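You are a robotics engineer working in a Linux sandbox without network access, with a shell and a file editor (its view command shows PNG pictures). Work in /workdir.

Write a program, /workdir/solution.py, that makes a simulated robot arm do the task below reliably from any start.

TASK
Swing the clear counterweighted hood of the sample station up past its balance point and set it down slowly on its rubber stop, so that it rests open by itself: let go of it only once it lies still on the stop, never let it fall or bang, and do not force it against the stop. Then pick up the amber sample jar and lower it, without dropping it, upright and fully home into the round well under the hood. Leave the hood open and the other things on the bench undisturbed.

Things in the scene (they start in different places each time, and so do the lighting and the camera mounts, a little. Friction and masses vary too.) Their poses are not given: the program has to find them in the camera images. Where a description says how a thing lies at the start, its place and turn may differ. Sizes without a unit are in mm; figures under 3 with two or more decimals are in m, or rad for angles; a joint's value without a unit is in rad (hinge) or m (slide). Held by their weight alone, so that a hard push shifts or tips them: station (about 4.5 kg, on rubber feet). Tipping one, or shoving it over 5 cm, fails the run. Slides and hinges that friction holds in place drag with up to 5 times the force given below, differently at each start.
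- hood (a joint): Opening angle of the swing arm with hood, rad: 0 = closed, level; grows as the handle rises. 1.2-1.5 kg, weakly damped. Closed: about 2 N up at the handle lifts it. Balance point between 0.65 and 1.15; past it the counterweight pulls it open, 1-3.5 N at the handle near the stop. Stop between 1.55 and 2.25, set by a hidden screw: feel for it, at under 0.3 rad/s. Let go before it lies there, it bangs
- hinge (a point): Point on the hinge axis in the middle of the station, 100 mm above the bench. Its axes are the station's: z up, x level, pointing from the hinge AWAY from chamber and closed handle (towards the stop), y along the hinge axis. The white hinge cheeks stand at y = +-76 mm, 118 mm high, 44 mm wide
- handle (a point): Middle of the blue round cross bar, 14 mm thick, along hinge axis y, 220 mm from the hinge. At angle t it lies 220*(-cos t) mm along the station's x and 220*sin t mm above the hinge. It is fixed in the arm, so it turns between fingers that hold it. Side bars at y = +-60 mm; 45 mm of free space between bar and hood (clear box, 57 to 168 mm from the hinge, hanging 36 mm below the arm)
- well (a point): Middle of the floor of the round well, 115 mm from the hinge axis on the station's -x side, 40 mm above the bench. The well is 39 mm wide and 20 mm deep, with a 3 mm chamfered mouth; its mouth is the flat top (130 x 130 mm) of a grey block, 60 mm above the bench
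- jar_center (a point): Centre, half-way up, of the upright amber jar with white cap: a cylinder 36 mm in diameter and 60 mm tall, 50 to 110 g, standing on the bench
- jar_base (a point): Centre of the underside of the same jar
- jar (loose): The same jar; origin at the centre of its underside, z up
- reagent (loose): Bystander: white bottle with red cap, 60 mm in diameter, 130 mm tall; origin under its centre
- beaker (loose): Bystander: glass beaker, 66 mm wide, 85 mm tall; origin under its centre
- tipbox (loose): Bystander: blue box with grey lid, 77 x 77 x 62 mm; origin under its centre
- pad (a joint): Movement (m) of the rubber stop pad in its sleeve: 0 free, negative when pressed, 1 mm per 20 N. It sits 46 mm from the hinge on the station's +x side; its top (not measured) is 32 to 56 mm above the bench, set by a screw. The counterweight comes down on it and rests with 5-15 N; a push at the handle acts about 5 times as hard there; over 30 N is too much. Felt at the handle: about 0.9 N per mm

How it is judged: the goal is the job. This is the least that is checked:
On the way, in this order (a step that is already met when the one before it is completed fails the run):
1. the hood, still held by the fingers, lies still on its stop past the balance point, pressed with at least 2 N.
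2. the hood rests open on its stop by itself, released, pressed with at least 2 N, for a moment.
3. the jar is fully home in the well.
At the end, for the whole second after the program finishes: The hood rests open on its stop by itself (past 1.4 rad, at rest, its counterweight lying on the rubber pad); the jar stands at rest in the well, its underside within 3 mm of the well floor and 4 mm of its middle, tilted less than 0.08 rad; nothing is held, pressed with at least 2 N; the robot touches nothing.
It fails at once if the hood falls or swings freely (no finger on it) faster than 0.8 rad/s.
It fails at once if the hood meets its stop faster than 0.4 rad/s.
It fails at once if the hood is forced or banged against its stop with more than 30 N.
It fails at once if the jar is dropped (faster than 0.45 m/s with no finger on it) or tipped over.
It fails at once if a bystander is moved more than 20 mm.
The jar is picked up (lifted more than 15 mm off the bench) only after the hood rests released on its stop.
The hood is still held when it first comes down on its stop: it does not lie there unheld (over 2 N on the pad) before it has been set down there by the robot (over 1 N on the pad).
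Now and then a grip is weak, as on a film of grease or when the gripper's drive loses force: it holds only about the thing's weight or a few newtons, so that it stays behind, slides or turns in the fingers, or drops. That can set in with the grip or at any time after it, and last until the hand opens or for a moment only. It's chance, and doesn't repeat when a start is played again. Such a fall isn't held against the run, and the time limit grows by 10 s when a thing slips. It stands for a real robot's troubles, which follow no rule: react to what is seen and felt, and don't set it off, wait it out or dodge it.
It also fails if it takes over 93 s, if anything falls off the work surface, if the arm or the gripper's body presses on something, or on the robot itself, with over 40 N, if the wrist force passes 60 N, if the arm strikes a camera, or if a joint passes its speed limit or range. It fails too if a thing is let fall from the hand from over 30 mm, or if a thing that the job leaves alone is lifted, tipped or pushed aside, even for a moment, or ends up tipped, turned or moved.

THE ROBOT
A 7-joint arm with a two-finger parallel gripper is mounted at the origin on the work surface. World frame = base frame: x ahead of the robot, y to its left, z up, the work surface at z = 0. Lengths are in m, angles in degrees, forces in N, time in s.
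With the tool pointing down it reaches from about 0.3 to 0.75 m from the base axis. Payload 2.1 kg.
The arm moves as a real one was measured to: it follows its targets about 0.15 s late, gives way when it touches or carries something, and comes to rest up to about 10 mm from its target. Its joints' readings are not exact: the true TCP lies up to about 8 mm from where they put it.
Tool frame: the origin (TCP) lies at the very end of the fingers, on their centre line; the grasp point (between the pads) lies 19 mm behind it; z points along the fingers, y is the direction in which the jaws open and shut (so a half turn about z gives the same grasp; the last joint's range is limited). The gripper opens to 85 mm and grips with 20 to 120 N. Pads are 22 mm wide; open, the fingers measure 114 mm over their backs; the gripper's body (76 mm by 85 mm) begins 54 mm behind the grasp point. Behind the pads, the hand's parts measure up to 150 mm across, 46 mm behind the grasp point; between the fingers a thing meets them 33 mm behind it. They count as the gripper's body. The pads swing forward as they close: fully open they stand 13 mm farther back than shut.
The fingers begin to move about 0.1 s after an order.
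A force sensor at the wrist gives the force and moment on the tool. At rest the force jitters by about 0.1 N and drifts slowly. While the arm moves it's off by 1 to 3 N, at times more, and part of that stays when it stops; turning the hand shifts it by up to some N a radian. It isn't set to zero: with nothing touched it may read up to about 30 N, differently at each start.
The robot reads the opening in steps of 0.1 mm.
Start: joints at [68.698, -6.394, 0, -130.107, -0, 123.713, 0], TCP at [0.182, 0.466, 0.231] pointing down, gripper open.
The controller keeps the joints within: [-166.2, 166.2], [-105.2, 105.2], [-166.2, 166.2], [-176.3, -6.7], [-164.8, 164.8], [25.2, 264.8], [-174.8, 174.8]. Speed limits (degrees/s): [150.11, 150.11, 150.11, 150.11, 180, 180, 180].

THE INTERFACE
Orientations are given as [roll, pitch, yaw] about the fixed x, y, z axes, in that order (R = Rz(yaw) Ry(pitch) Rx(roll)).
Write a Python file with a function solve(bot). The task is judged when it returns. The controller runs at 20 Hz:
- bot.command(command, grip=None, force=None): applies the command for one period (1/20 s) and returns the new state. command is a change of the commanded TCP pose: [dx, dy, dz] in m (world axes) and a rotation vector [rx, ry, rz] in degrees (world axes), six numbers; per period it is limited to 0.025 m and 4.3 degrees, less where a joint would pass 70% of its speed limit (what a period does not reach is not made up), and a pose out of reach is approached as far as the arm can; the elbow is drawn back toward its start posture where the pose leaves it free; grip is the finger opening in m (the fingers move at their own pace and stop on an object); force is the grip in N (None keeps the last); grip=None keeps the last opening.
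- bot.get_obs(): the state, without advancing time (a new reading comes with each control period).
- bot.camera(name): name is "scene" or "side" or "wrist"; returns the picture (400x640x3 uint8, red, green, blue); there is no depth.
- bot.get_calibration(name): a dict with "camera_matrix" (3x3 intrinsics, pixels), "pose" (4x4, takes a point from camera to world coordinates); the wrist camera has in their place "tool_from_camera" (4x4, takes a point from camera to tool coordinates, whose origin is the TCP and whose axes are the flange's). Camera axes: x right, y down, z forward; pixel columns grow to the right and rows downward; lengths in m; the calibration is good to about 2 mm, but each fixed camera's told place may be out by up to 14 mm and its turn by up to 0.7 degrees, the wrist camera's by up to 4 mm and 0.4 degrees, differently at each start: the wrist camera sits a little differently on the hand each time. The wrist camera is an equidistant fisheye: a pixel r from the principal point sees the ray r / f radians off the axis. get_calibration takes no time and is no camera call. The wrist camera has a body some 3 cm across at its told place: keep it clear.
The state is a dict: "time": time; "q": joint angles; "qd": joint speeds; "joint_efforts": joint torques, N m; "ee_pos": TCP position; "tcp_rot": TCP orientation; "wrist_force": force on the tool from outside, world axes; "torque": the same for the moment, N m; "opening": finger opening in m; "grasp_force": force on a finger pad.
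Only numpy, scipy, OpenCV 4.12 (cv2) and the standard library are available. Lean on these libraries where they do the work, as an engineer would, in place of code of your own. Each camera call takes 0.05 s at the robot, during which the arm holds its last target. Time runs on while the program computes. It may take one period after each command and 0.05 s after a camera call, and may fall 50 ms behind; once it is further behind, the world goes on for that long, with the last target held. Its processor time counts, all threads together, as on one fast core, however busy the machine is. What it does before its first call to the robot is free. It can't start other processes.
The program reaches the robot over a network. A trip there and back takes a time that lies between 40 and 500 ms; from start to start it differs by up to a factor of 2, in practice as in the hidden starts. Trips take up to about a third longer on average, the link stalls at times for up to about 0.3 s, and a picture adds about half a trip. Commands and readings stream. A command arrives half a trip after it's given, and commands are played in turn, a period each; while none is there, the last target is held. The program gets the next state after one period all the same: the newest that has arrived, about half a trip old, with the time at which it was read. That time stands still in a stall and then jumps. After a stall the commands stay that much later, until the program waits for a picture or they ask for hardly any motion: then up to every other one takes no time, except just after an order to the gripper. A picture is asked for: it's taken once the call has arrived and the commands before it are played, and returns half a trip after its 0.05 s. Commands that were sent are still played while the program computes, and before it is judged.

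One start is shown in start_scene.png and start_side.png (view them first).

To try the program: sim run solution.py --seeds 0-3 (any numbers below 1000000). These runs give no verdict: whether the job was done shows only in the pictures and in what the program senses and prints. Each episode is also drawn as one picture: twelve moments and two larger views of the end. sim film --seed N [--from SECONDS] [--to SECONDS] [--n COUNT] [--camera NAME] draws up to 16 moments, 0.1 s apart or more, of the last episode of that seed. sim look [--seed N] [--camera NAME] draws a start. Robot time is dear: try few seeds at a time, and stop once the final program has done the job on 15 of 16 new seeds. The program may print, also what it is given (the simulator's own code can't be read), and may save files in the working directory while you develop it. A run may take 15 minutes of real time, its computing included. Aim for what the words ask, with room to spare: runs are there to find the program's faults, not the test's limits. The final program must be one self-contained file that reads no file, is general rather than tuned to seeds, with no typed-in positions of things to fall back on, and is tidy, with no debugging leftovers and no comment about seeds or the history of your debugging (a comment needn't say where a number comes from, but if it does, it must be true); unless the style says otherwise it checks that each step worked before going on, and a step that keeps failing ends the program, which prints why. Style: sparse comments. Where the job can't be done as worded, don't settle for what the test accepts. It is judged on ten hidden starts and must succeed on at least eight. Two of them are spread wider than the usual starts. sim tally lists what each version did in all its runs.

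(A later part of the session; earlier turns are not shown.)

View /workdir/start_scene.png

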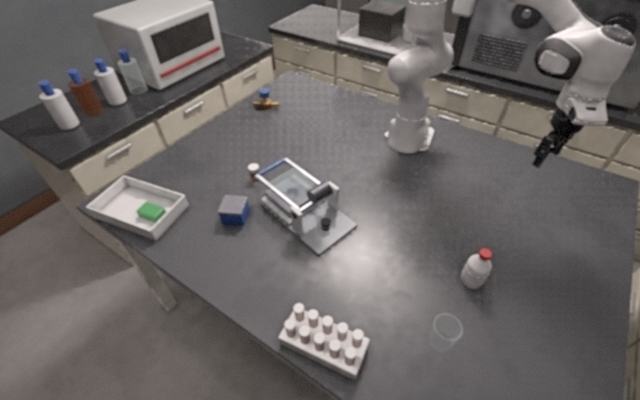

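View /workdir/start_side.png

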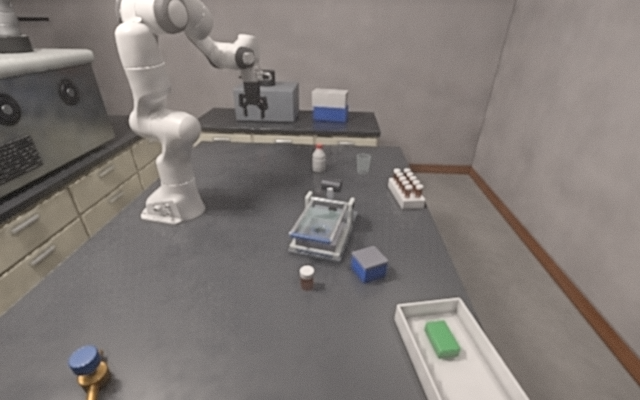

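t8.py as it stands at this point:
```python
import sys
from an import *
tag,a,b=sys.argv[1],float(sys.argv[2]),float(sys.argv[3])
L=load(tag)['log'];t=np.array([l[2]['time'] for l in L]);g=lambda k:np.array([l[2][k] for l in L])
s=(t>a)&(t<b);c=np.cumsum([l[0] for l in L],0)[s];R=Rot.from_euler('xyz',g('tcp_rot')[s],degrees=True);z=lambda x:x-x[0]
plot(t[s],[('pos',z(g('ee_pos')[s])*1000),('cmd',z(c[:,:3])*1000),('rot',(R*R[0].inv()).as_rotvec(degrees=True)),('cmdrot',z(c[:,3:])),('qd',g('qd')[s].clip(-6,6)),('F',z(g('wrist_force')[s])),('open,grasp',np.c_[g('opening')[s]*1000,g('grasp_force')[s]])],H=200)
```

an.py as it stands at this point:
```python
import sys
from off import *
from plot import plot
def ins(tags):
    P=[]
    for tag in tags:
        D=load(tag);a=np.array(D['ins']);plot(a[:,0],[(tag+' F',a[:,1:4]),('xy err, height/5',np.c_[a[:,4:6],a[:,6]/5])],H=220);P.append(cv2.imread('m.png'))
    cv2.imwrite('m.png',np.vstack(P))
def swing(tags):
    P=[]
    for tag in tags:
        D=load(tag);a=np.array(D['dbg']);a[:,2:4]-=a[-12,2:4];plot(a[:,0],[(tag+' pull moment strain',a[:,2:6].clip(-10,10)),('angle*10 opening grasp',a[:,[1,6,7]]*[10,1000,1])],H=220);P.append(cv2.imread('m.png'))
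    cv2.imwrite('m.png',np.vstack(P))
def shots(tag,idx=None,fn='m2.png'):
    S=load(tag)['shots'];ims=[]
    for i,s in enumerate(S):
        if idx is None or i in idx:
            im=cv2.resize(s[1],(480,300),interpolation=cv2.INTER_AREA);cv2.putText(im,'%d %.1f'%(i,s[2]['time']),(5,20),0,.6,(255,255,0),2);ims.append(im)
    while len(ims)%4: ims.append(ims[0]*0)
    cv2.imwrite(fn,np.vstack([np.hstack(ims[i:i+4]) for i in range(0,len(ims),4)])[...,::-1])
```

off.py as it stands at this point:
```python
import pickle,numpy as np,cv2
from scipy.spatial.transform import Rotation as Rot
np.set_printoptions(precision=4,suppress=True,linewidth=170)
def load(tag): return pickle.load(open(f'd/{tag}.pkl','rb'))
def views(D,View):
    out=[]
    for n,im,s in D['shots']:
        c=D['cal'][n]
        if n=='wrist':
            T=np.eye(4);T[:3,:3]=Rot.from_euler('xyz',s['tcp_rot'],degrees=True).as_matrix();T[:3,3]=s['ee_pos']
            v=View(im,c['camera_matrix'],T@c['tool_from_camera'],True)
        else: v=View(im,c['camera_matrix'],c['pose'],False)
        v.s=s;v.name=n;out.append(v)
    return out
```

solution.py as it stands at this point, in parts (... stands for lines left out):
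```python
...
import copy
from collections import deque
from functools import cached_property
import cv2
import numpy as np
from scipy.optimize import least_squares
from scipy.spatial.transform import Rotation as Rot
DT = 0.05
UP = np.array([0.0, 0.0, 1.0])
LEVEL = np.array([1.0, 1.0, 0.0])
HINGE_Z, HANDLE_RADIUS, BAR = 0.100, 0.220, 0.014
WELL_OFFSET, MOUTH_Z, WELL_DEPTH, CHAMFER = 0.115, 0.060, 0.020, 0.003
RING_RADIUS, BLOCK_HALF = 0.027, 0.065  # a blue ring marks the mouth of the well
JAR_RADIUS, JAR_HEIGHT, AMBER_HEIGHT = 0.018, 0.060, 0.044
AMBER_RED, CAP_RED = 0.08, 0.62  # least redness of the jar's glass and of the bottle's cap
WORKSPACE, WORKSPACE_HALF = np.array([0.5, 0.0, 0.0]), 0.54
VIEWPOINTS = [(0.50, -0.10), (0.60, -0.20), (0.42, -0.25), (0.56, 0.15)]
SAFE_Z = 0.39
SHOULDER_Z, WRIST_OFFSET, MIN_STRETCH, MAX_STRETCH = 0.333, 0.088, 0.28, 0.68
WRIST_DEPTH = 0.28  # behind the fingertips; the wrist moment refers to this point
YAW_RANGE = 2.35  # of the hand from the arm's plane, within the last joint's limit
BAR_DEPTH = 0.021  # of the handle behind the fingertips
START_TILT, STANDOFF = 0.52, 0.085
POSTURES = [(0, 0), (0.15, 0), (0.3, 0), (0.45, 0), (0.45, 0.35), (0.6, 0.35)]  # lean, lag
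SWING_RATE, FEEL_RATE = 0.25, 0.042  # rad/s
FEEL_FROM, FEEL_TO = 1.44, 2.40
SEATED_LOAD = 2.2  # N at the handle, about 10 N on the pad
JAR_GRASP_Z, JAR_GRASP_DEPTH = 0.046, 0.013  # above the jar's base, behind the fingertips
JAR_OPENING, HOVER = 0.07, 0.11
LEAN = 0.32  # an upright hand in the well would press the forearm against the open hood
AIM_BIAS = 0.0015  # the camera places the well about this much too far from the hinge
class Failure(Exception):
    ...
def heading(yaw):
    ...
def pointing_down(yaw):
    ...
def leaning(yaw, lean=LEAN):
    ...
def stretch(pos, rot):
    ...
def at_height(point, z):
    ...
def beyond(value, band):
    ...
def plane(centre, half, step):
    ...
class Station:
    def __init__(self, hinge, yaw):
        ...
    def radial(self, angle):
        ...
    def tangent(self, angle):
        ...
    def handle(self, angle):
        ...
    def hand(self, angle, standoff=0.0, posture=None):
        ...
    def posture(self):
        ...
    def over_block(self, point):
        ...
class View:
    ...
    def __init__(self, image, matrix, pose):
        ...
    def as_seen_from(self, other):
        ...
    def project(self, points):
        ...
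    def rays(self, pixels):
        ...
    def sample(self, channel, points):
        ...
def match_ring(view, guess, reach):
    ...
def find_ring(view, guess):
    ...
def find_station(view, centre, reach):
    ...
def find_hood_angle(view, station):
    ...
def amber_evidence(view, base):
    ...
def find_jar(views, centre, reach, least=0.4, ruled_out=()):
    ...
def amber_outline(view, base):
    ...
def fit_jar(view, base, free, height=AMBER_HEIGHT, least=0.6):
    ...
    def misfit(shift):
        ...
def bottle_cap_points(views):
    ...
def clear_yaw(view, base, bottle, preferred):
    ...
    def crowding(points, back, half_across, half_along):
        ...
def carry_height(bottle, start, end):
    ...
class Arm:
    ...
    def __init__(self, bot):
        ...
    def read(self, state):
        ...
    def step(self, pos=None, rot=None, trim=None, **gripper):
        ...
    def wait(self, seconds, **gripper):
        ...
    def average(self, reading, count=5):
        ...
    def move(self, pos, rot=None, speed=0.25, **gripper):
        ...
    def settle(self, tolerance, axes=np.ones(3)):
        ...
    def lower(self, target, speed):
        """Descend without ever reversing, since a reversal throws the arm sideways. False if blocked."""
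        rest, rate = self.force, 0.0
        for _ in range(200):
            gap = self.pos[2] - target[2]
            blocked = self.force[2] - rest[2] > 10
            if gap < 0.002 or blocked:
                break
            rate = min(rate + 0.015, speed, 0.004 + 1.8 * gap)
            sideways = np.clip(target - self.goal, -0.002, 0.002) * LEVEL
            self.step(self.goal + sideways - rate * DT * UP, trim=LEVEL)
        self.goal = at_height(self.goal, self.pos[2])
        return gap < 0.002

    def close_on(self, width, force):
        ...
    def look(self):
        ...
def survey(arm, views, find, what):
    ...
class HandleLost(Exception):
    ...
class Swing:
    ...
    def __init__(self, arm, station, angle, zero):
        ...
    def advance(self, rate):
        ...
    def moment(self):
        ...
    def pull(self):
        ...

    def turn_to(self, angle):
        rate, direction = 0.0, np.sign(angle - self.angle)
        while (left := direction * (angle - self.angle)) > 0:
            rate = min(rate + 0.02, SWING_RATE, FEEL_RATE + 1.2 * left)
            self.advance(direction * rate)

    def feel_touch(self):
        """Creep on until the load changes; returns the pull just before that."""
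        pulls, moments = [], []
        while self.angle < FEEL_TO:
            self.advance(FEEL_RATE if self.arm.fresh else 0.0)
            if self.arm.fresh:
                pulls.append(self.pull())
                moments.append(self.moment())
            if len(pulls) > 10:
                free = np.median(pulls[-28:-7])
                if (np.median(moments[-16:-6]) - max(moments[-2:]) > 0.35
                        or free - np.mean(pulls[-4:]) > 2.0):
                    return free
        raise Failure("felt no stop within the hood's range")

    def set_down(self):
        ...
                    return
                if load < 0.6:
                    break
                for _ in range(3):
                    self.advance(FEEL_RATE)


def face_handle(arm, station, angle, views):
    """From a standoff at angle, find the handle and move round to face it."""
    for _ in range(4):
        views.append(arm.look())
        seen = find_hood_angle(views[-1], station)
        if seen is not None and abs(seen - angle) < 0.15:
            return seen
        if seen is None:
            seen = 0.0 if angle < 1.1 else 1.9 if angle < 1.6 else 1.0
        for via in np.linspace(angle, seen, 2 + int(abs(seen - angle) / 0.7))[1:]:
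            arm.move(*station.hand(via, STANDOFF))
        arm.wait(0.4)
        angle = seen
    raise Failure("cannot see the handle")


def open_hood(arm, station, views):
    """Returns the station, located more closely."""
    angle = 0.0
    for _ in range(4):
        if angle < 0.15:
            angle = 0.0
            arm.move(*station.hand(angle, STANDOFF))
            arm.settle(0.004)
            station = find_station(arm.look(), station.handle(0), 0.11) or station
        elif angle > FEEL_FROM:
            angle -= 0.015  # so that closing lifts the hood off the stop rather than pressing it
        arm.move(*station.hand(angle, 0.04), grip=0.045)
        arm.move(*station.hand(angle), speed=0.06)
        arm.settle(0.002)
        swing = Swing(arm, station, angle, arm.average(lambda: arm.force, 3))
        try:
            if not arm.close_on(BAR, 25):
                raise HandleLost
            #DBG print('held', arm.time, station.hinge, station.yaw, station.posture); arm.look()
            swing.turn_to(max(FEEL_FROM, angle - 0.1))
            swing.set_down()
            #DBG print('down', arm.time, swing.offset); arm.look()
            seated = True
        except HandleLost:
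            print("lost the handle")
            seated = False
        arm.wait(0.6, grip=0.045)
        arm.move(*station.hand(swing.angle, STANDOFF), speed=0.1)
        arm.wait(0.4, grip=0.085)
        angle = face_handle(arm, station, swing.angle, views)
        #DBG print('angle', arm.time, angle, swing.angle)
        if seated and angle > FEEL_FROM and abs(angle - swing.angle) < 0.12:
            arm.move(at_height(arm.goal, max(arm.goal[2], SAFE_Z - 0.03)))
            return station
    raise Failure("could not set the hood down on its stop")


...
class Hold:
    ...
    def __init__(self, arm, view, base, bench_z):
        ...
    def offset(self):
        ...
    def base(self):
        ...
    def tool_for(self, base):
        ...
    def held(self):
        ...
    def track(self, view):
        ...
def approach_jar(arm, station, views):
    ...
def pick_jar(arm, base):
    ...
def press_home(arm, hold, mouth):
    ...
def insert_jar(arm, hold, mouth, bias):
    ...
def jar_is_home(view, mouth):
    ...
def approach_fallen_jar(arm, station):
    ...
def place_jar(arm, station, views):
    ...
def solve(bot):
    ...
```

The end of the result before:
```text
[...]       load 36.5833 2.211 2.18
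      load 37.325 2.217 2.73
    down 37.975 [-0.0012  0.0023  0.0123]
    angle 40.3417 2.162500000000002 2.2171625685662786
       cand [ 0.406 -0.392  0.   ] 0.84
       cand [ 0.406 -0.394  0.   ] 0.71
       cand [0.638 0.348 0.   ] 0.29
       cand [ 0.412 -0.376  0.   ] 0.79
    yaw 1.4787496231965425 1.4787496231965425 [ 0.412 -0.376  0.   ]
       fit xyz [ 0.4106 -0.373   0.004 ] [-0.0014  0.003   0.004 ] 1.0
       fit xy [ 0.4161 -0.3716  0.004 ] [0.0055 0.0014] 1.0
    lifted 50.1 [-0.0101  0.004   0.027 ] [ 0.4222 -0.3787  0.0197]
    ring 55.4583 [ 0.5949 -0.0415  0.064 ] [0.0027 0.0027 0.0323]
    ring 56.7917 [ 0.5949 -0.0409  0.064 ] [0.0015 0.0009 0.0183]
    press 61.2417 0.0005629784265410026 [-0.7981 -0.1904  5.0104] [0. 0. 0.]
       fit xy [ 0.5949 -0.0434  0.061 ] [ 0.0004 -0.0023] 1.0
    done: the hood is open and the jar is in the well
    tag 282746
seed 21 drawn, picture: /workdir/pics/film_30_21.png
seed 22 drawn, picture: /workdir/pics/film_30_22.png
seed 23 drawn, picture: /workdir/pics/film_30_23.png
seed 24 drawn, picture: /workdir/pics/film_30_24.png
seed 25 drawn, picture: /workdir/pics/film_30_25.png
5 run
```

```bash
cd /workdir; python3 t8.py 782038 35 42; cp m.png m2.png; cat > t11.py <<'E'
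from an import *
import glob,os,re
from solution import *
txt=open('runs.log').read();P=[]
for blk in txt.split('seed ')[::-1]:
    m=re.search(r'held \S+ \[(.*?)\] (\S+) \((.*?)\)',blk);tg=re.search(r'tag (\d+)',blk)
    if not(m and tg) or tg[1] in [p[0] for p in P]: continue
    st=Station(np.array(m[1].split(),float),float(m[2]));D=load(tg[1]);a=np.array(D['dbg']);L=D['log']
    t=np.array([l[2]['time'] for l in L]);W=np.array([np.r_[l[2]['wrist_force'],l[2]['torque']] for l in L]);g=np.array([l[2]['grasp_force'] for l in L])
    i=np.searchsorted(t,a[-1,0]);j=i+np.argmax(g[i:]<1);W=W-W[j+4:j+8].mean(0)
    R=Rot.from_euler('xyz',L[i][2]['tcp_rot'],degrees=True);w=st.handle(a[-1,1])-R.apply(.259*UP)-st.hinge
    G=(W[:,3:]+np.cross(w,W[:,:3]))@st.y/.22;Gs=np.convolve(G,np.ones(3)/3,'same')
    t0=float(re.search(r'load (\S+)',blk)[1]);k=np.searchsorted(t,t0-1.2);free=np.median(G[k-15:k])
    print(blk[:3],tg[1],'rest N %.1f peak N %.1f at release %.1f'%(free*4.8,(free-Gs[k:j-1].min())*4.8,(free-G[j-8:j-2].mean())*4.8))
    P.append((tg[1],G[k-30:k+90]))
plot(np.arange(120)*.05,[('G',np.array([p[1] for p in P[:6]]).T),('G',np.array([p[1] for p in P[6:12]]).T)],H=400)
E
python3 t11.py
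```

View /workdir/m2.png

View /workdir/m.png

```text
25: 282746 rest N 8.1 peak N 14.2 at release 11.0
24: 213758 rest N 3.4 peak N 10.9 at release 10.3
23: 023959 rest N 5.0 peak N 12.4 at release 11.6
22: 662088 rest N 11.7 peak N 12.1 at release 11.5
21: 717712 rest N 6.7 peak N 14.0 at release 13.4
15: 782038 rest N 6.3 peak N 11.8 at release 10.2
20: 877036 rest N 3.7 peak N 12.6 at release 11.6
19: 560671 rest N 10.5 peak N 15.1 at release 13.7
18: 161912 rest N 5.2 peak N 12.6 at release 12.2
17: 547065 rest N 5.9 peak N 11.3 at release 8.5
16: 519058 rest N 5.6 peak N 12.4 at release 11.7
```

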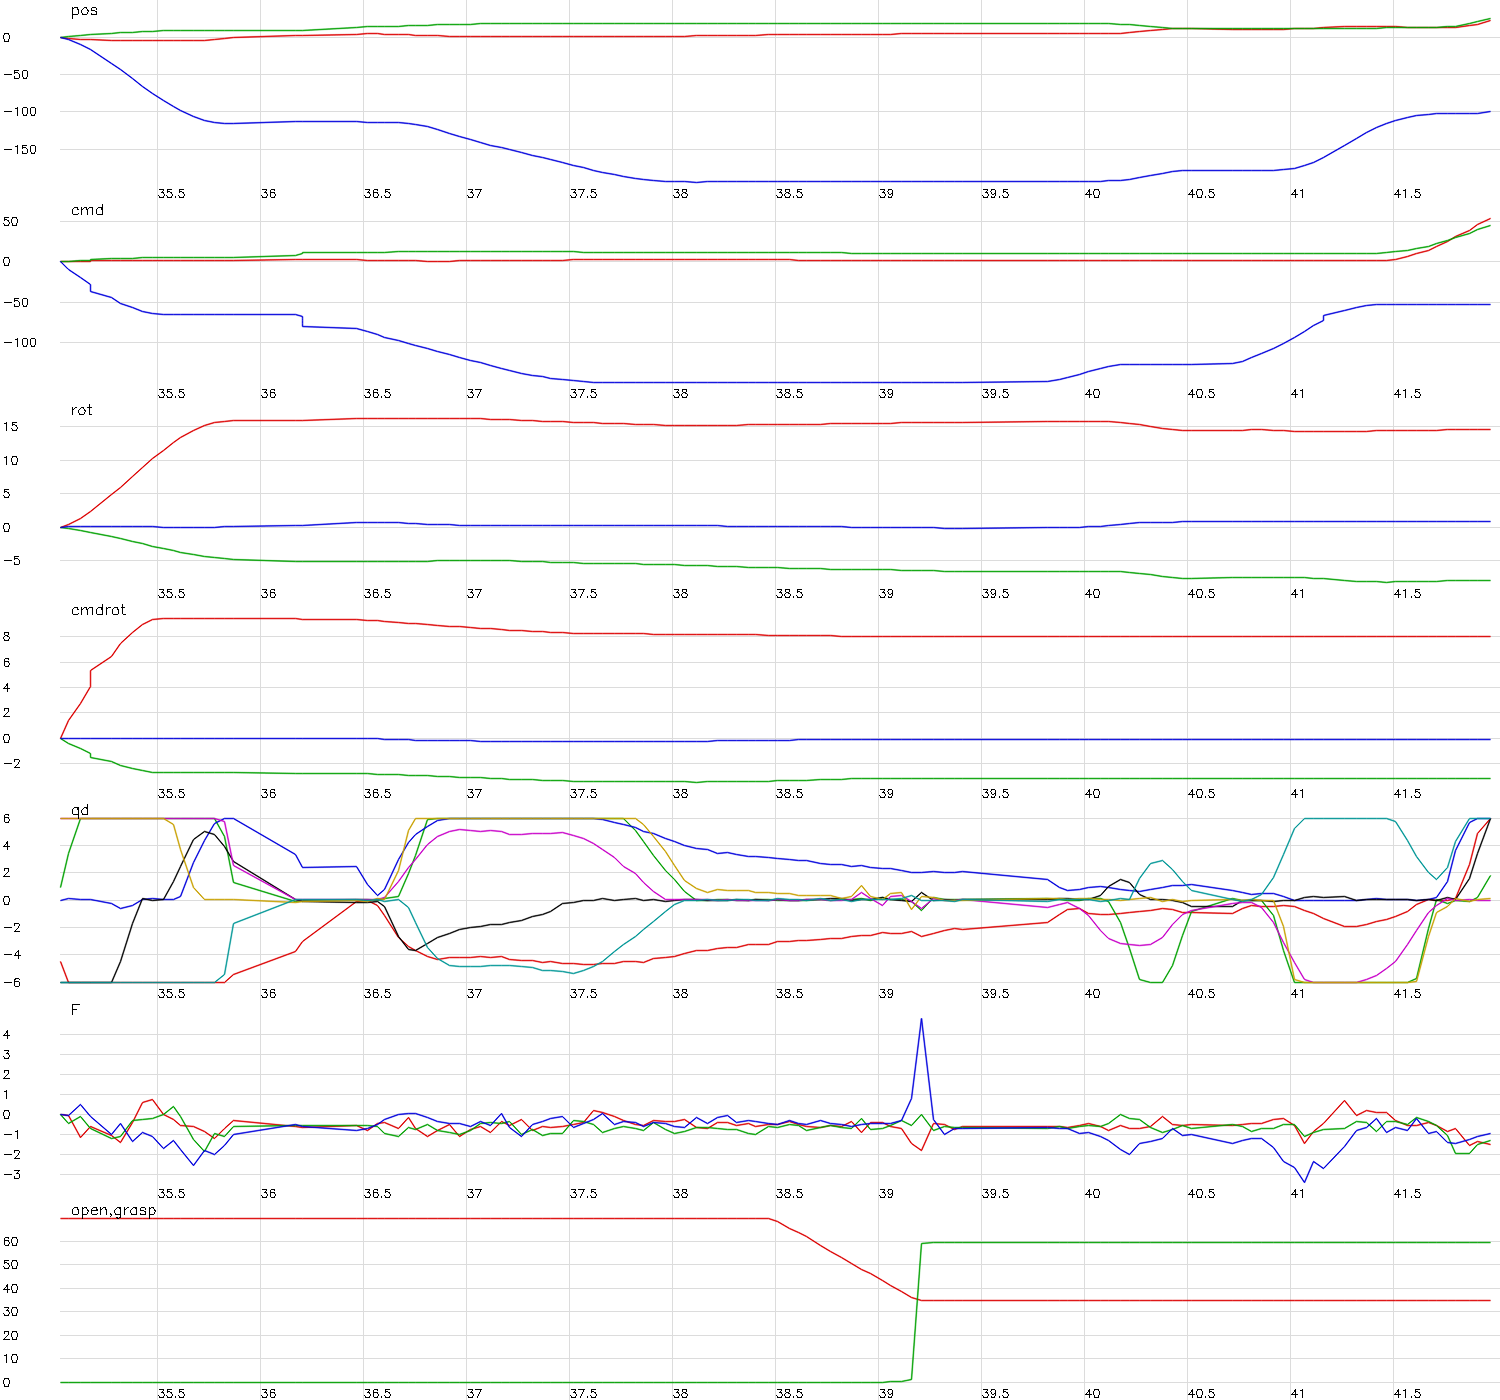

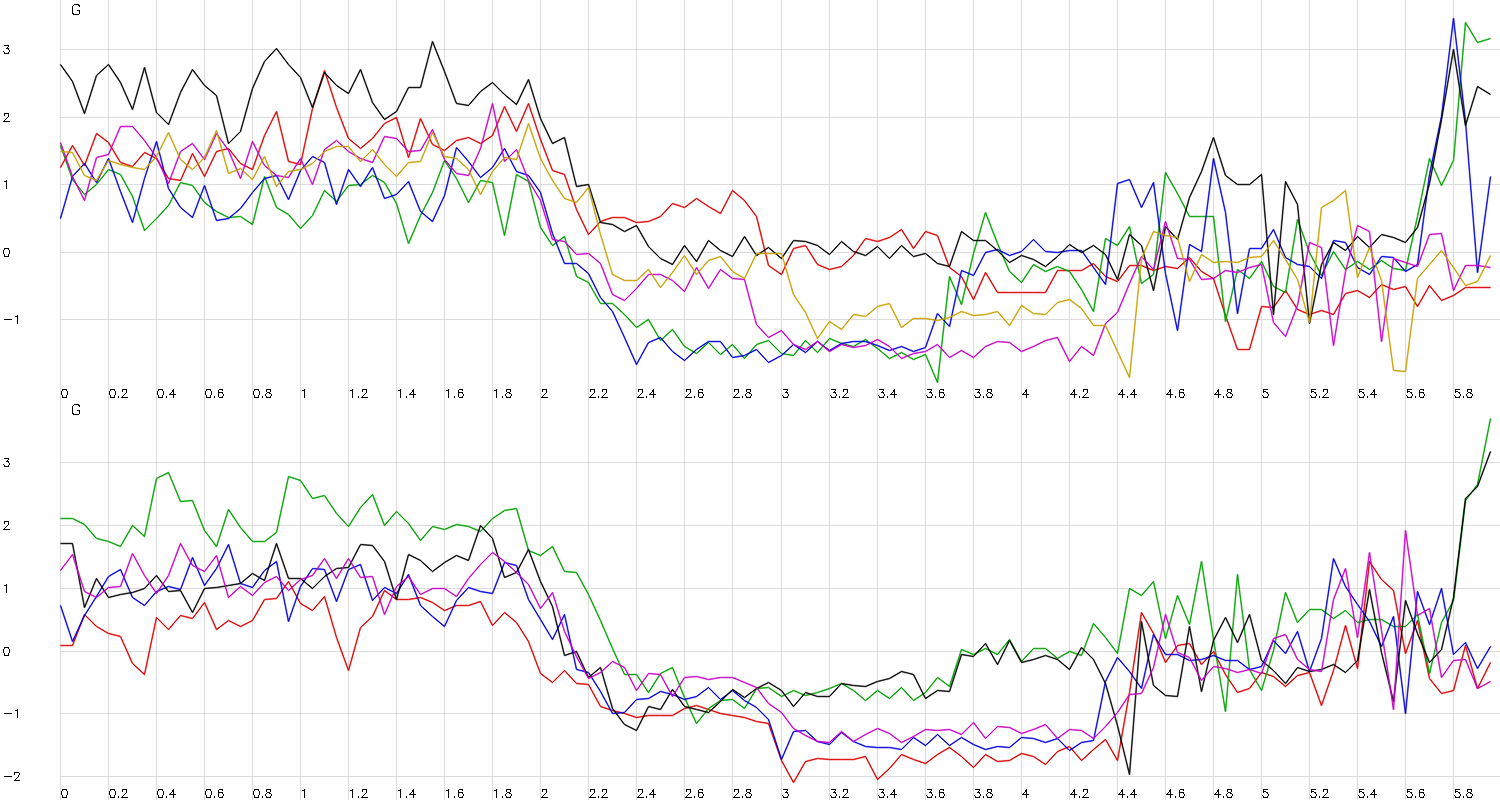

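```bash
cd /workdir; python3 - <<'E'
s=open('solution.py').read()
def rep(a,b):
    global s
    assert s.count(a)==1,a
    s=s.replace(a,b)
rep('''        rest, rate = self.force, 0.0
''','''        rest, rate, unsent = self.force, 0.0, self.pos[2] - target[2]
''')
rep('''            rate = min(rate + 0.015, speed, 0.004 + 1.8 * gap)
''','''            rate = min(rate + 0.015, speed, 0.004 + 1.8 * gap, 0.008 + 3 * unsent) * self.fresh
            unsent = max(0.0, unsent - rate * DT)
''')
a=s.index('    def feel_touch');b=s.index('def face_handle')
s=s[:a]+'''    def feel_touch(self, pulls):
        """Creep on until the load changes, adding to the record of pulls."""
        moments = [self.moment()] * 16
        while self.angle < FEEL_TO:
            self.advance(FEEL_RATE * self.arm.fresh)
            if self.arm.fresh:
                pulls.append(self.pull())
                moments.append(self.moment())
            kink = np.median(moments[-16:-6]) - max(moments[-2:]) > 0.35
            if len(pulls) > 10 and (kink or np.median(pulls[-28:-7]) - np.mean(pulls[-4:]) > 2.0):
                return
        raise Failure("felt no stop within the hood's range")

    def set_down(self):
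        """Return once the stop carries the hood, and the hood has lain still on it."""
        pulls = []
        while True:
            self.feel_touch(pulls)
            free = np.median(pulls[-28:-7])
            for _ in range(10):
                self.arm.wait(0.35)
                load = free - self.arm.average(self.pull)
                #DBG print('  load', self.arm.time, round(self.angle, 3), round(load, 2))
                if load > SEATED_LOAD:
                    for _ in range(15):
                        self.advance(0.0)
                    return
                if load < 0.6:
                    break
                for _ in range(3):
                    self.advance(FEEL_RATE)


'''+s[b:]
rep('''            swing.turn_to(max(FEEL_FROM, angle - 0.1))
''','''            if angle > FEEL_FROM:  # it slipped onto its stop: lift it off and set it down properly
                swing.turn_to(angle - 0.15)
            swing.turn_to(max(FEEL_FROM, angle - 0.06))
''')
open('solution.py','w').write(s)
E
cat > inj.txt <<'E'

_cmd=_Rec.command
def _inj(s,c,grip=None,force=None):
    o=s.b.get_obs();st=s.__dict__.setdefault('st',dict(n=None,g=None))
    if grip is not None: st['g']=grip
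    if st['n'] is None and st['g']==0 and o['grasp_force']>10 and (COND): st['n']=0;print('INJECT',o['time'])
    if st['n'] is not None and st['n']<9:
        st['n']+=1;grip=o['opening']+.006 if st['n']==1 else 0.0 if st['n']==9 else None
    return _cmd(s,c,grip,force)
_Rec.command=_inj
E
inj(){ cat solution.py rec.txt inj.txt | sed "s/#DBG //; s/COND/$2/" > devinj.py; sim run devinj.py --seeds $1 | tee -a inj.log | grep -vE "fit z|cand"; }
inj 26 "o['opening']<.02 and o['ee_pos'][2]>.115"
inj 27 "o['opening']<.02 and o['time']>19"
inj 28 "o['opening']>.03 and o['ee_pos'][2]>.13 and abs(o['qd'][0])>6"
inj 29 "o['opening']>.03 and o['ee_pos'][2]>.1 and len(INS)>5"
```

```text
seed 26: ran (53.47 s, 0.05 s of it while the program computed)
  peaks (forces smoothed over 0.04 s; joint_speed as a share of its limit): {'wrist_N': 12.06, 'joint_speed': 0.47}
  printed:
    held 9.5667 [0.4753 0.0792 0.1   ] 1.6856729289036847 (0, 0)
    INJECT 11.1667
      load 24.8083 1.761 2.76
    down 25.5583 [ 0.0016 -0.0031  0.0178]
    angle 27.9417 1.6950000000000016 1.7614625685662806
    yaw 1.5984064663039683 1.6856729289036847 [ 0.442 -0.362  0.   ]
       fit xyz [ 0.4407 -0.3608  0.0046] [-0.0013  0.0012  0.0046] 1.0
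       fit xy [ 0.4432 -0.3601  0.0046] [0.0025 0.0007] 1.0
    lifted 37.7417 [-0.0131  0.0018  0.03  ] [ 0.4498 -0.3667  0.0212]
    ring 42.2417 [ 0.4844 -0.0274  0.0646] [-0.0009  0.0004  0.0354]
    ring 44.5167 [ 0.4846 -0.0268  0.0646] [-0.0019  0.0013  0.0176]
    press 48.975 -0.00041812893875947665 [-0.7371 -0.3823  5.2577] [0. 0. 0.]
       fit xy [ 0.4842 -0.0288  0.0616] [ 0.0005 -0.0017] 1.0
    done: the hood is open and the jar is in the well
    tag 898672
seed 26 drawn, picture: /workdir/pics/film_31_26.png
1 run
seed 27: ran (60.13 s, 0.05 s of it while the program computed)
  peaks (forces smoothed over 0.04 s; joint_speed as a share of its limit): {'wrist_N': 11.28, 'joint_speed': 0.54}
  printed:
    held 12.1167 [ 0.6898 -0.0558  0.1   ] 1.4464413512741916 (0.3, 0)
    INJECT 19.0083
      load 25.2083 1.663 2.71
    down 25.95 [0.0014 0.0007 0.0042]
    angle 28.3167 1.6725000000000017 1.662762568566281
    yaw 1.4464413512741916 1.4464413512741916 [ 0.352 -0.304  0.   ]
       fit xyz [ 0.3521 -0.3041  0.0061] [ 0.0001 -0.0001  0.0061] 1.0
       fit xy [ 0.353  -0.303   0.0061] [0.0009 0.0011] 1.0
    lifted 38.0333 [-0.014  -0.0016  0.03  ] [ 0.3572 -0.308   0.0156]
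    the jar slips
       fit xyz [ 0.3579 -0.3101  0.0063] [ 0.0059 -0.0061  0.0063] 1.0
       fit xy [ 0.3574 -0.3098  0.0063] [-0.0005  0.0002] 1.0
    lifted 44.7833 [-0.0131 -0.0014  0.0296] [ 0.3636 -0.3169  0.0224]
    ring 49.65 [ 0.6709 -0.1657  0.0663] [0.0007 0.001  0.0352]
    ring 51.8 [ 0.6714 -0.1655  0.0663] [-0.0021  0.0015  0.0193]
    press 56.0 0.0021339106298077504 [-0.9148 -0.7868  4.8253] [0. 0. 0.]
       fit xy [ 0.6719 -0.167   0.0633] [ 0.0009 -0.002 ] 0.7
    done: the hood is open and the jar is in the well
    tag 995263
seed 27 drawn, picture: /workdir/pics/film_32_27.png
1 run
seed 28: ran (63.13 s, 0.29 s of it while the program computed)
  peaks (forces smoothed over 0.04 s; joint_speed as a share of its limit): {'wrist_N': 8.73, 'joint_speed': 0.69}
  printed:
    held 8.675 [0.6417 0.1304 0.1   ] 1.2910921075129809 (0.45, 0.35)
      load 33.175 2.146 2.06
      load 33.925 2.152 2.78
    down 34.675 [-0.0042  0.0016  0.0077]
    angle 36.95 2.120000000000002 2.152062568566279
    yaw 1.9892238083107125 1.2910921075129809 [ 0.596 -0.194  0.   ]
       fit xyz [ 0.5935 -0.1879 -0.0023] [-0.0025  0.0061 -0.0023] 1.0
       fit xy [ 0.5964 -0.1845 -0.0023] [0.0029 0.0034] 1.0
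    lifted 46.85 [-0.0122  0.0034  0.0313] [ 0.605  -0.1877  0.0136]
    INJECT 48.4167
    the jar is not in the well
    stopped: cannot find the jar standing upright
    tag 588664
seed 28 drawn, picture: /workdir/pics/film_33_28.png
1 run
seed 29: ran (63.12 s, 0.05 s of it while the program computed)
  peaks (forces smoothed over 0.04 s; joint_speed as a share of its limit): {'wrist_N': 10.44, 'joint_speed': 0.53}
  printed:
    held 9.6417 [ 0.5906 -0.0335  0.1   ] 1.443580184157065 (0, 0)
      load 33.7833 2.127 1.52
      load 34.5333 2.133 2.18
      load 35.275 2.139 3.14
    down 36.025 [0.0008 0.0016 0.0128]
    angle 38.15 2.1125000000000016 2.139462568566279
    yaw 1.443580184157065 1.443580184157065 [ 0.39  -0.378  0.   ]
       fit xyz [ 0.3901 -0.3762  0.0046] [0.0001 0.0018 0.0046] 1.0
       fit xy [ 0.3915 -0.3755  0.0046] [0.0014 0.0007] 1.0
    lifted 48.5917 [-0.0129  0.0006  0.0301] [ 0.3973 -0.3828  0.0213]
    ring 52.8917 [ 0.5784 -0.1404  0.0646] [-0.      0.0005  0.0356]
    ring 54.3167 [ 0.5782 -0.14    0.0646] [0.0014 0.0012 0.0187]
    INJECT 54.7667
    press 58.3083 0.02972515561717512 [-0.7745 -0.4037  5.4585] [-0.0002 -0.      0.    ]
    the jar did not go in
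       fit xy [ 0.5772 -0.1424  0.0616] [-0.0008 -0.0017] 0.75
    done: the hood is open and the jar is in the well
    tag 329728
seed 29 drawn, picture: /workdir/pics/film_34_29.png
1 run
```

```bash
cd /workdir; python3 -c "
from an import *
shots('588664',range(8,20));shots('995263',range(0,12),'m3.png');swing(['898672','995263'])"; grep -A22 'seed 27' inj.log | grep -E 'fit z|lifted'; python3 -c "
from an import *
L=load('995263')['log'];print([(round(l[2]['time'],1),round(l[2]['grasp_force'],1),round(l[2]['opening']*1000,1)) for l in L if 36.8<l[2]['time']<40][::3])"
```

View /workdir/m2.png

View /workdir/m3.png

View /workdir/m.png

```text
    lifted 38.0333 [-0.014  -0.0016  0.03  ] [ 0.3572 -0.308   0.0156]
       fit z [ 0.353  -0.303  -0.0079] [-0.014] 1.0
    lifted 46.85 [-0.0122  0.0034  0.0313] [ 0.605  -0.1877  0.0136]
       fit z [ 0.5964 -0.1845 -0.0008] [0.0015] 1.0
[(36.8, 59.8, 34.3), (37.0, 23.5, 35.2), (37.1, 4.5, 35.8), (37.4, 4.4, 35.8), (37.5, 4.4, 35.8), (37.5, 4.4, 35.8), (37.9, 3.5, 35.8), (38.0, 4.4, 35.8), (38.5, 4.5, 35.6), (38.7, 0.0, 53.9), (38.8, 0.0, 70.0), (39.0, 0.0, 70.0), (39.1, 0.0, 70.0), (39.3, 0.0, 70.0), (39.4, 0.0, 70.0), (39.6, 0.0, 70.0), (39.7, 0.0, 70.0), (39.9, 0.0, 70.0)]
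```

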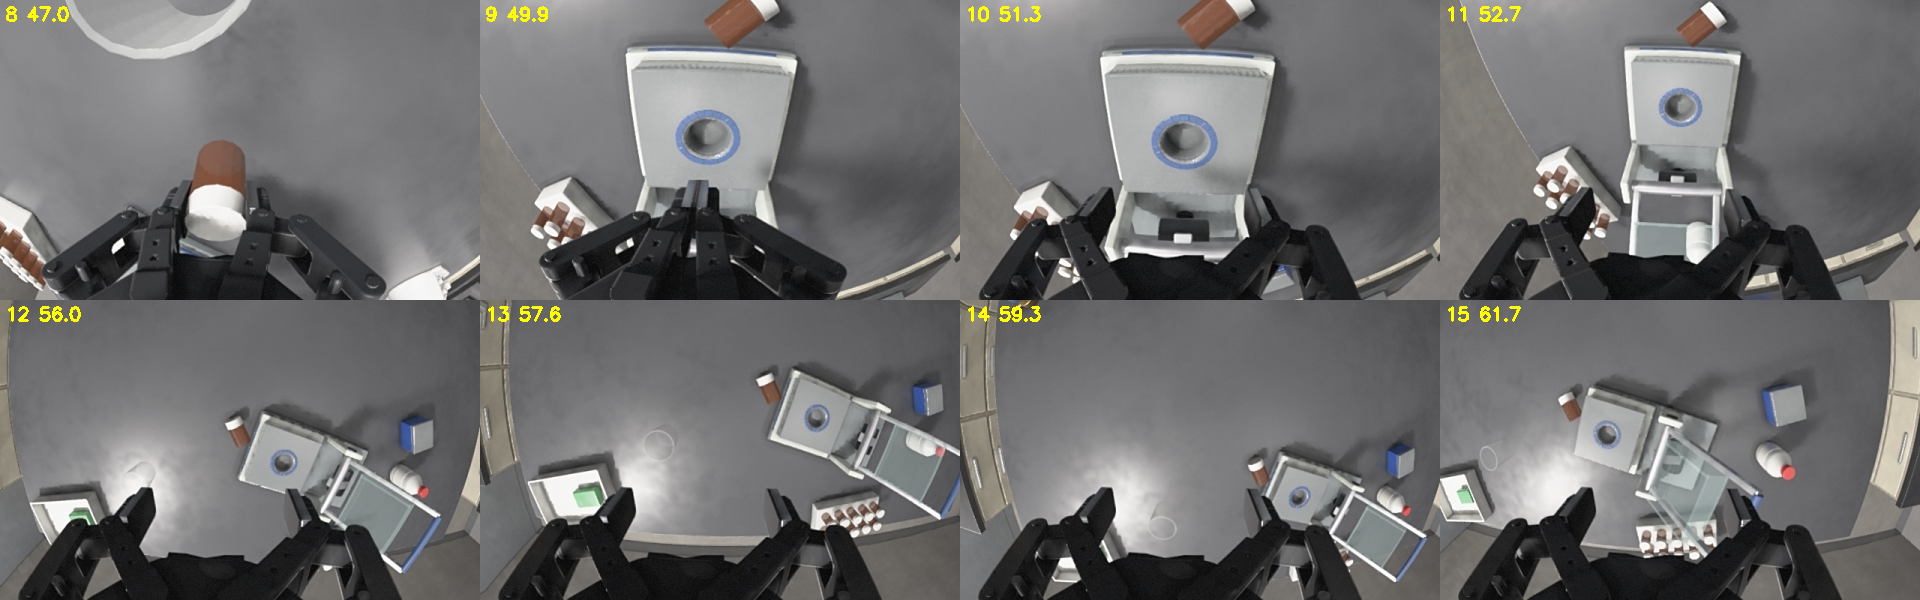

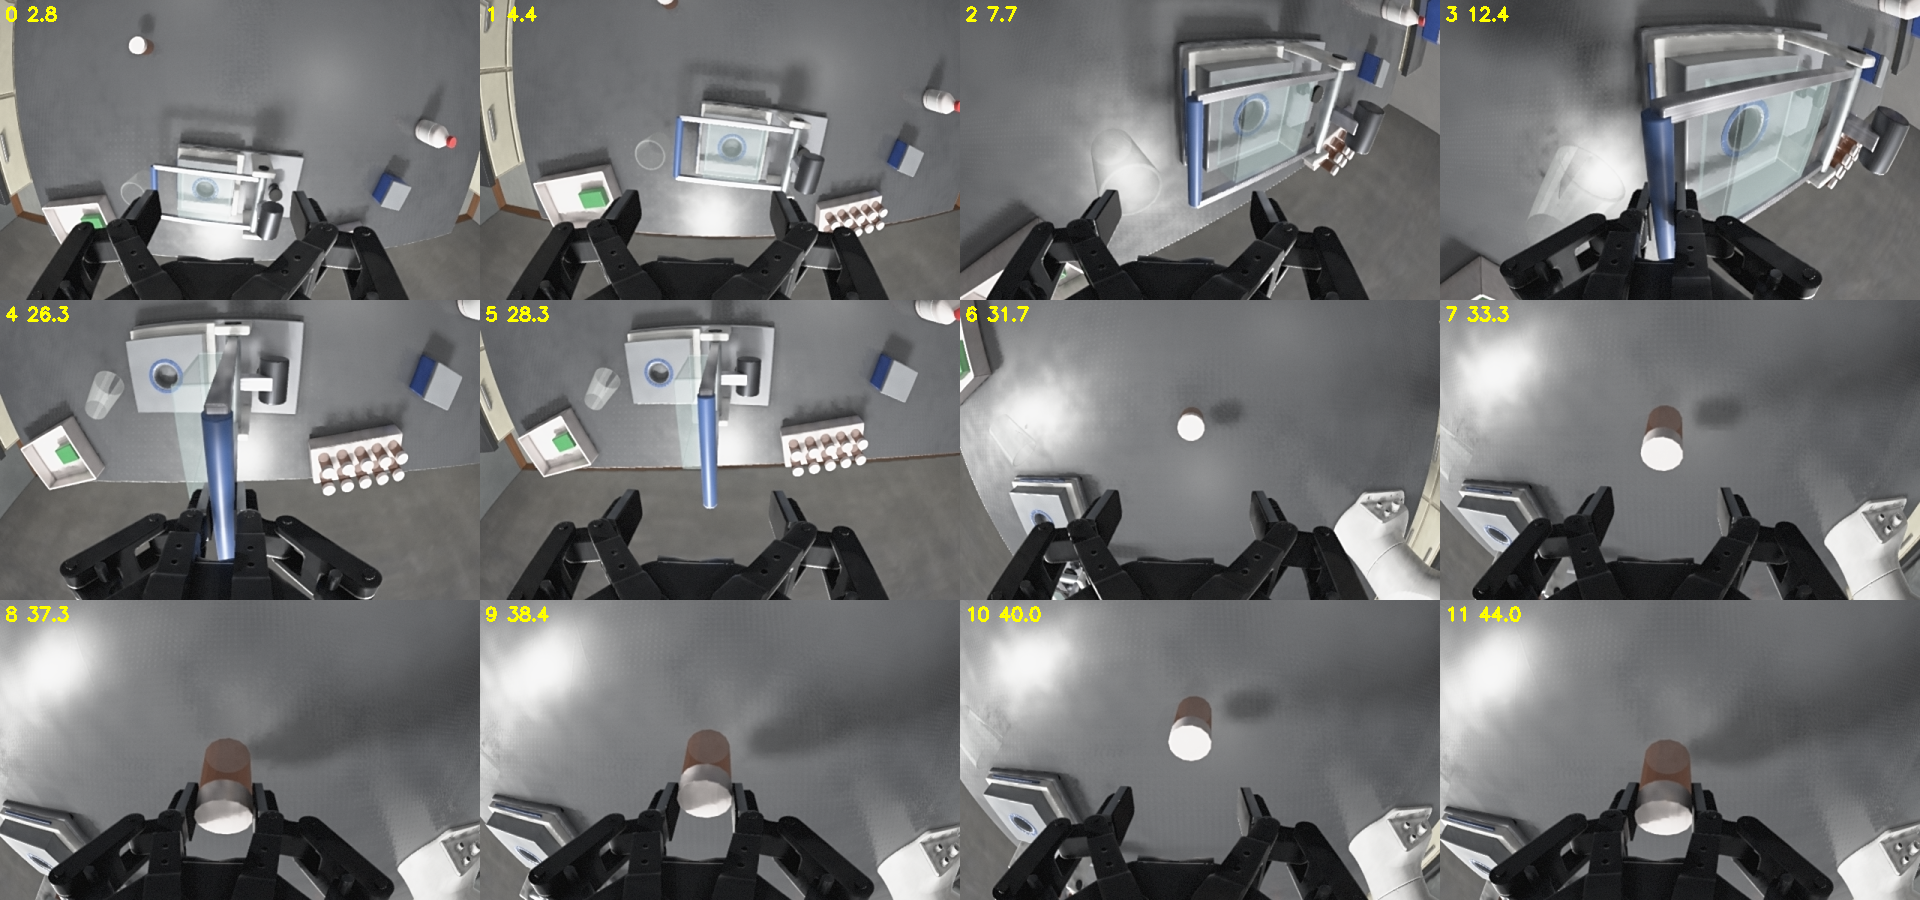

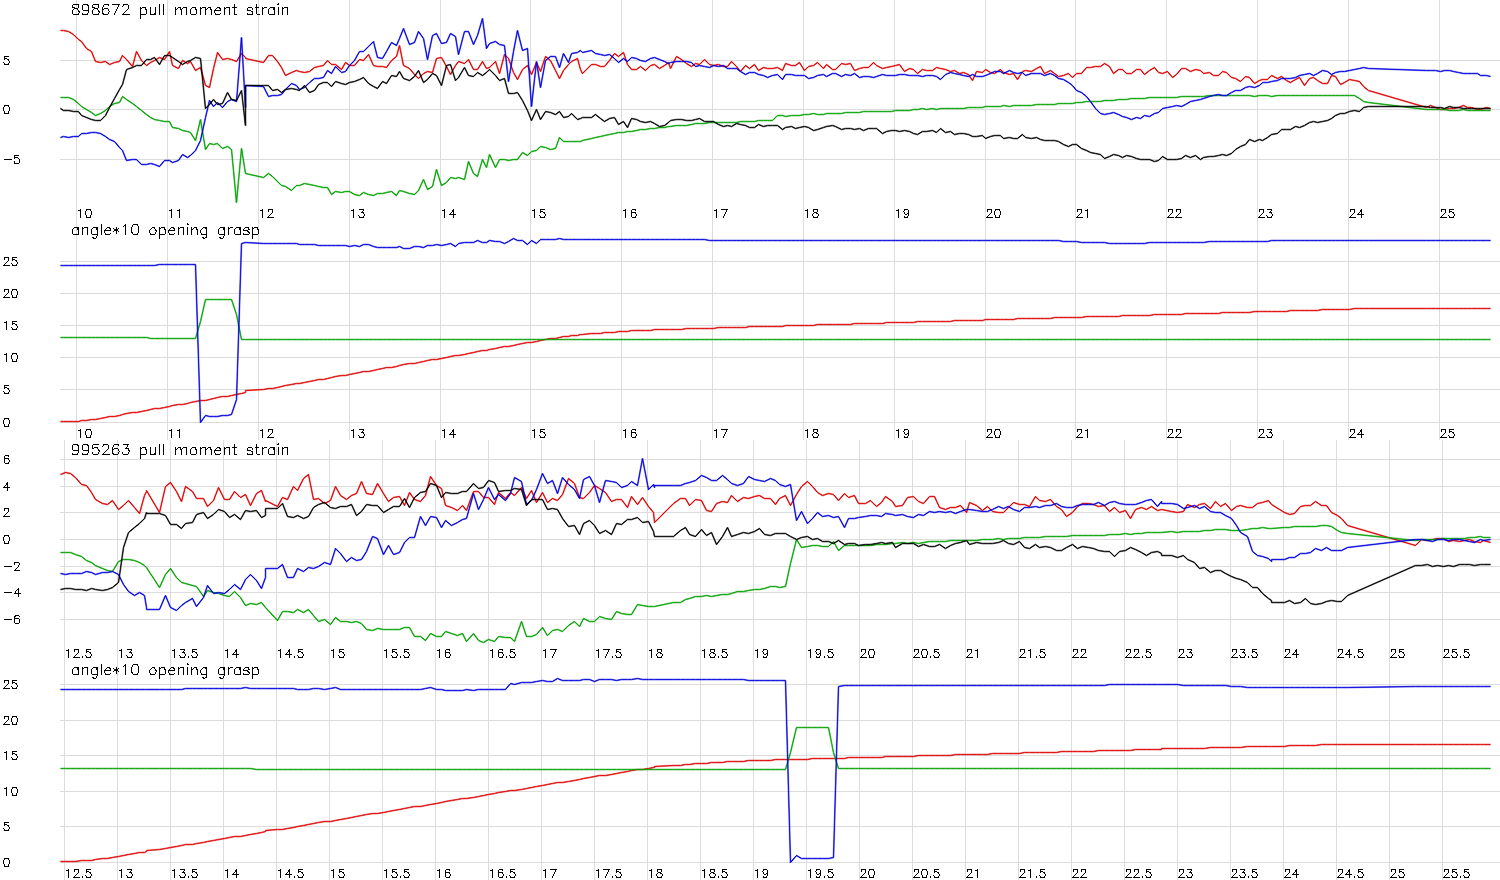

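```bash
cd /workdir; sim film --seed 27 --from 7 --to 15 --n 6 --camera side; python3 - <<'E'
from off import *
from solution import *
V=views(load('995263'),lambda a,b,c,d:View(a,b,c));st=Station(np.array([.6898,-.0558,.1]),1.4464);print(st.handle(0))
r=[]
for z in(.085,0):
  row=[]
  for k in(0,1,2,3,4,5):
    a=np.arange(-.15,.15,.001);X,Y=np.meshgrid(a,a);G=at_height(st.handle(0),z)+(X[...,None]-.05)*st.x+Y[...,None]*st.y
    g=V[k].sample(V[k].grey,G).astype(np.uint8);cv2.drawMarker(g,(200,150),0);row.append(g)
  r.append(np.hstack(row))
cv2.imwrite('m.png',np.vstack(r))
import glob
for f in sorted(glob.glob('d/[0-9]*.pkl')):
    D=pickle.load(open(f,'rb'));V=[v for v in views(D,lambda a,b,c,d:View(a,b,c)) if v.name=='wrist']
    if len(V)>5:
        s=find_station(V[0],WORKSPACE,.54) or find_station(V[1],WORKSPACE,.54);b=bottle_cap_points([V[0],V[4],V[5]])
        print(f,s.handle(0)[:2],[len(bottle_cap_points([V[k]])) for k in(0,1,4,5)],b.mean(0)[:2] if len(b) else None,(np.array([s.x,s.y])@(b.mean(0)-s.handle(0))) if len(b) else None)
E
```

View /workdir/m.png

```text
picture: /workdir/pics/part_2_27.png
[ 0.6625 -0.2741  0.1   ]
d/023959.pkl [ 0.5802 -0.0393] [31, 1354, 0, 0] [0.5083 0.4006] [0.4094 0.1765]
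d/062830.pkl [ 0.4334 -0.181 ] [36, 40, 23, 24] [0.5112 0.3552] [0.5409 0.032 ]
d/117085.pkl [ 0.6725 -0.1745] [7, 0, 0, 0] [0.6491 0.3937] [ 0.5663 -0.0519]
d/157032.pkl [ 0.5098 -0.2066] [1, 0, 43, 43] [ 0.6788 -0.3274] [-0.0796 -0.1918]
d/161912.pkl [ 0.6123 -0.1479] [0, 0, 37, 27] [ 0.69   -0.2944] [-0.1203 -0.1141]
d/179840.pkl [ 0.5868 -0.2095] [29, 42, 0, 1] [0.6428 0.3509] [0.5512 0.1154]
d/206562.pkl [ 0.5481 -0.0705] [25, 37, 22, 23] [0.505  0.3714] [0.4357 0.0855]
d/213758.pkl [ 0.516 -0.07 ] [0, 0, 29, 46] [ 0.7581 -0.3393] [-0.2693 -0.2421]
d/282746.pkl [ 0.5861 -0.1623] [33, 56, 8, 0] [0.6367 0.3527] [ 0.5174 -0.0077]
d/329728.pkl [ 0.5706 -0.2605] [8, 20, 5, 0] [0.7175 0.3437] [ 0.6199 -0.0497]
d/356478.pkl [ 0.5862 -0.1754] [37, 49, 0, 0] [0.4507 0.3774] [0.5051 0.2623]
d/380830.pkl [ 0.5948 -0.0351] [32, 36, 0, 0] [0.7022 0.3874] [0.4359 0.0061]
d/477450.pkl [ 0.5498 -0.0675] [15, 2, 0, 0] [0.6635 0.3933] [ 0.4182 -0.2245]
d/499511.pkl [ 0.6179 -0.0955] [30, 36, 18, 18] [0.5287 0.4126] [ 0.5146 -0.0367]
d/519058.pkl [ 0.6603 -0.0608] [29, 0, 0, 0] [0.4949 0.38  ] [0.4187 0.2152]
d/547065.pkl [ 0.6263 -0.1831] [13, 20, 0, 0] [0.488  0.3926] [0.5577 0.1989]
d/560671.pkl [ 0.433  -0.0207] [0, 0, 7, 41] [ 0.7157 -0.3452] [-0.2308 -0.3633]
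d/588664.pkl [ 0.5772 -0.0894] [37, 78, 15, 0] [0.6591 0.3779] [0.4707 0.0592]
d/642966.pkl [ 0.5374 -0.1871] [38, 37, 33, 34] [0.5218 0.3894] [ 0.5725 -0.0701]
d/662088.pkl [ 0.5667 -0.2748] [19, 0, 37, 30] [ 0.7309 -0.3789] [-0.1145 -0.1571]
d/709180.pkl [ 0.598 -0.072] [12, 23, 24, 0] [0.5079 0.3647] [0.4367 0.0901]
d/717712.pkl [ 0.4692 -0.0746] [5, 0, 31, 0] [ 0.6781 -0.3332] [-0.1913 -0.2719]
d/782038.pkl [ 0.5791 -0.2178] [0, 0, 0, 6] [ 0.7233 -0.308 ] [-0.0533 -0.1616]
d/852015.pkl [ 0.4392 -0.107 ] [31, 0, 47, 44] [ 0.6901 -0.3525] [-0.1595 -0.3126]
d/866939.pkl [ 0.5556 -0.1879] [0, 0, 32, 32] [ 0.7373 -0.3485] [-0.1311 -0.204 ]
d/877036.pkl [ 0.615 -0.106] [38, 0, 36, 0] [0.6552 0.3497] [ 0.4557 -0.0402]
d/885506.pkl [ 0.5868 -0.22  ] [7, 0, 0, 0] [0.6811 0.3474] [0.5752 0.0003]
d/898672.pkl [ 0.5038 -0.1454] [26, 0, 28, 53] [ 0.7469 -0.2693] [-0.1481 -0.2292]
d/995263.pkl [ 0.6625 -0.2741] [32, 164, 0, 167] [0.5312 0.4712] [0.7233 0.2227]
```

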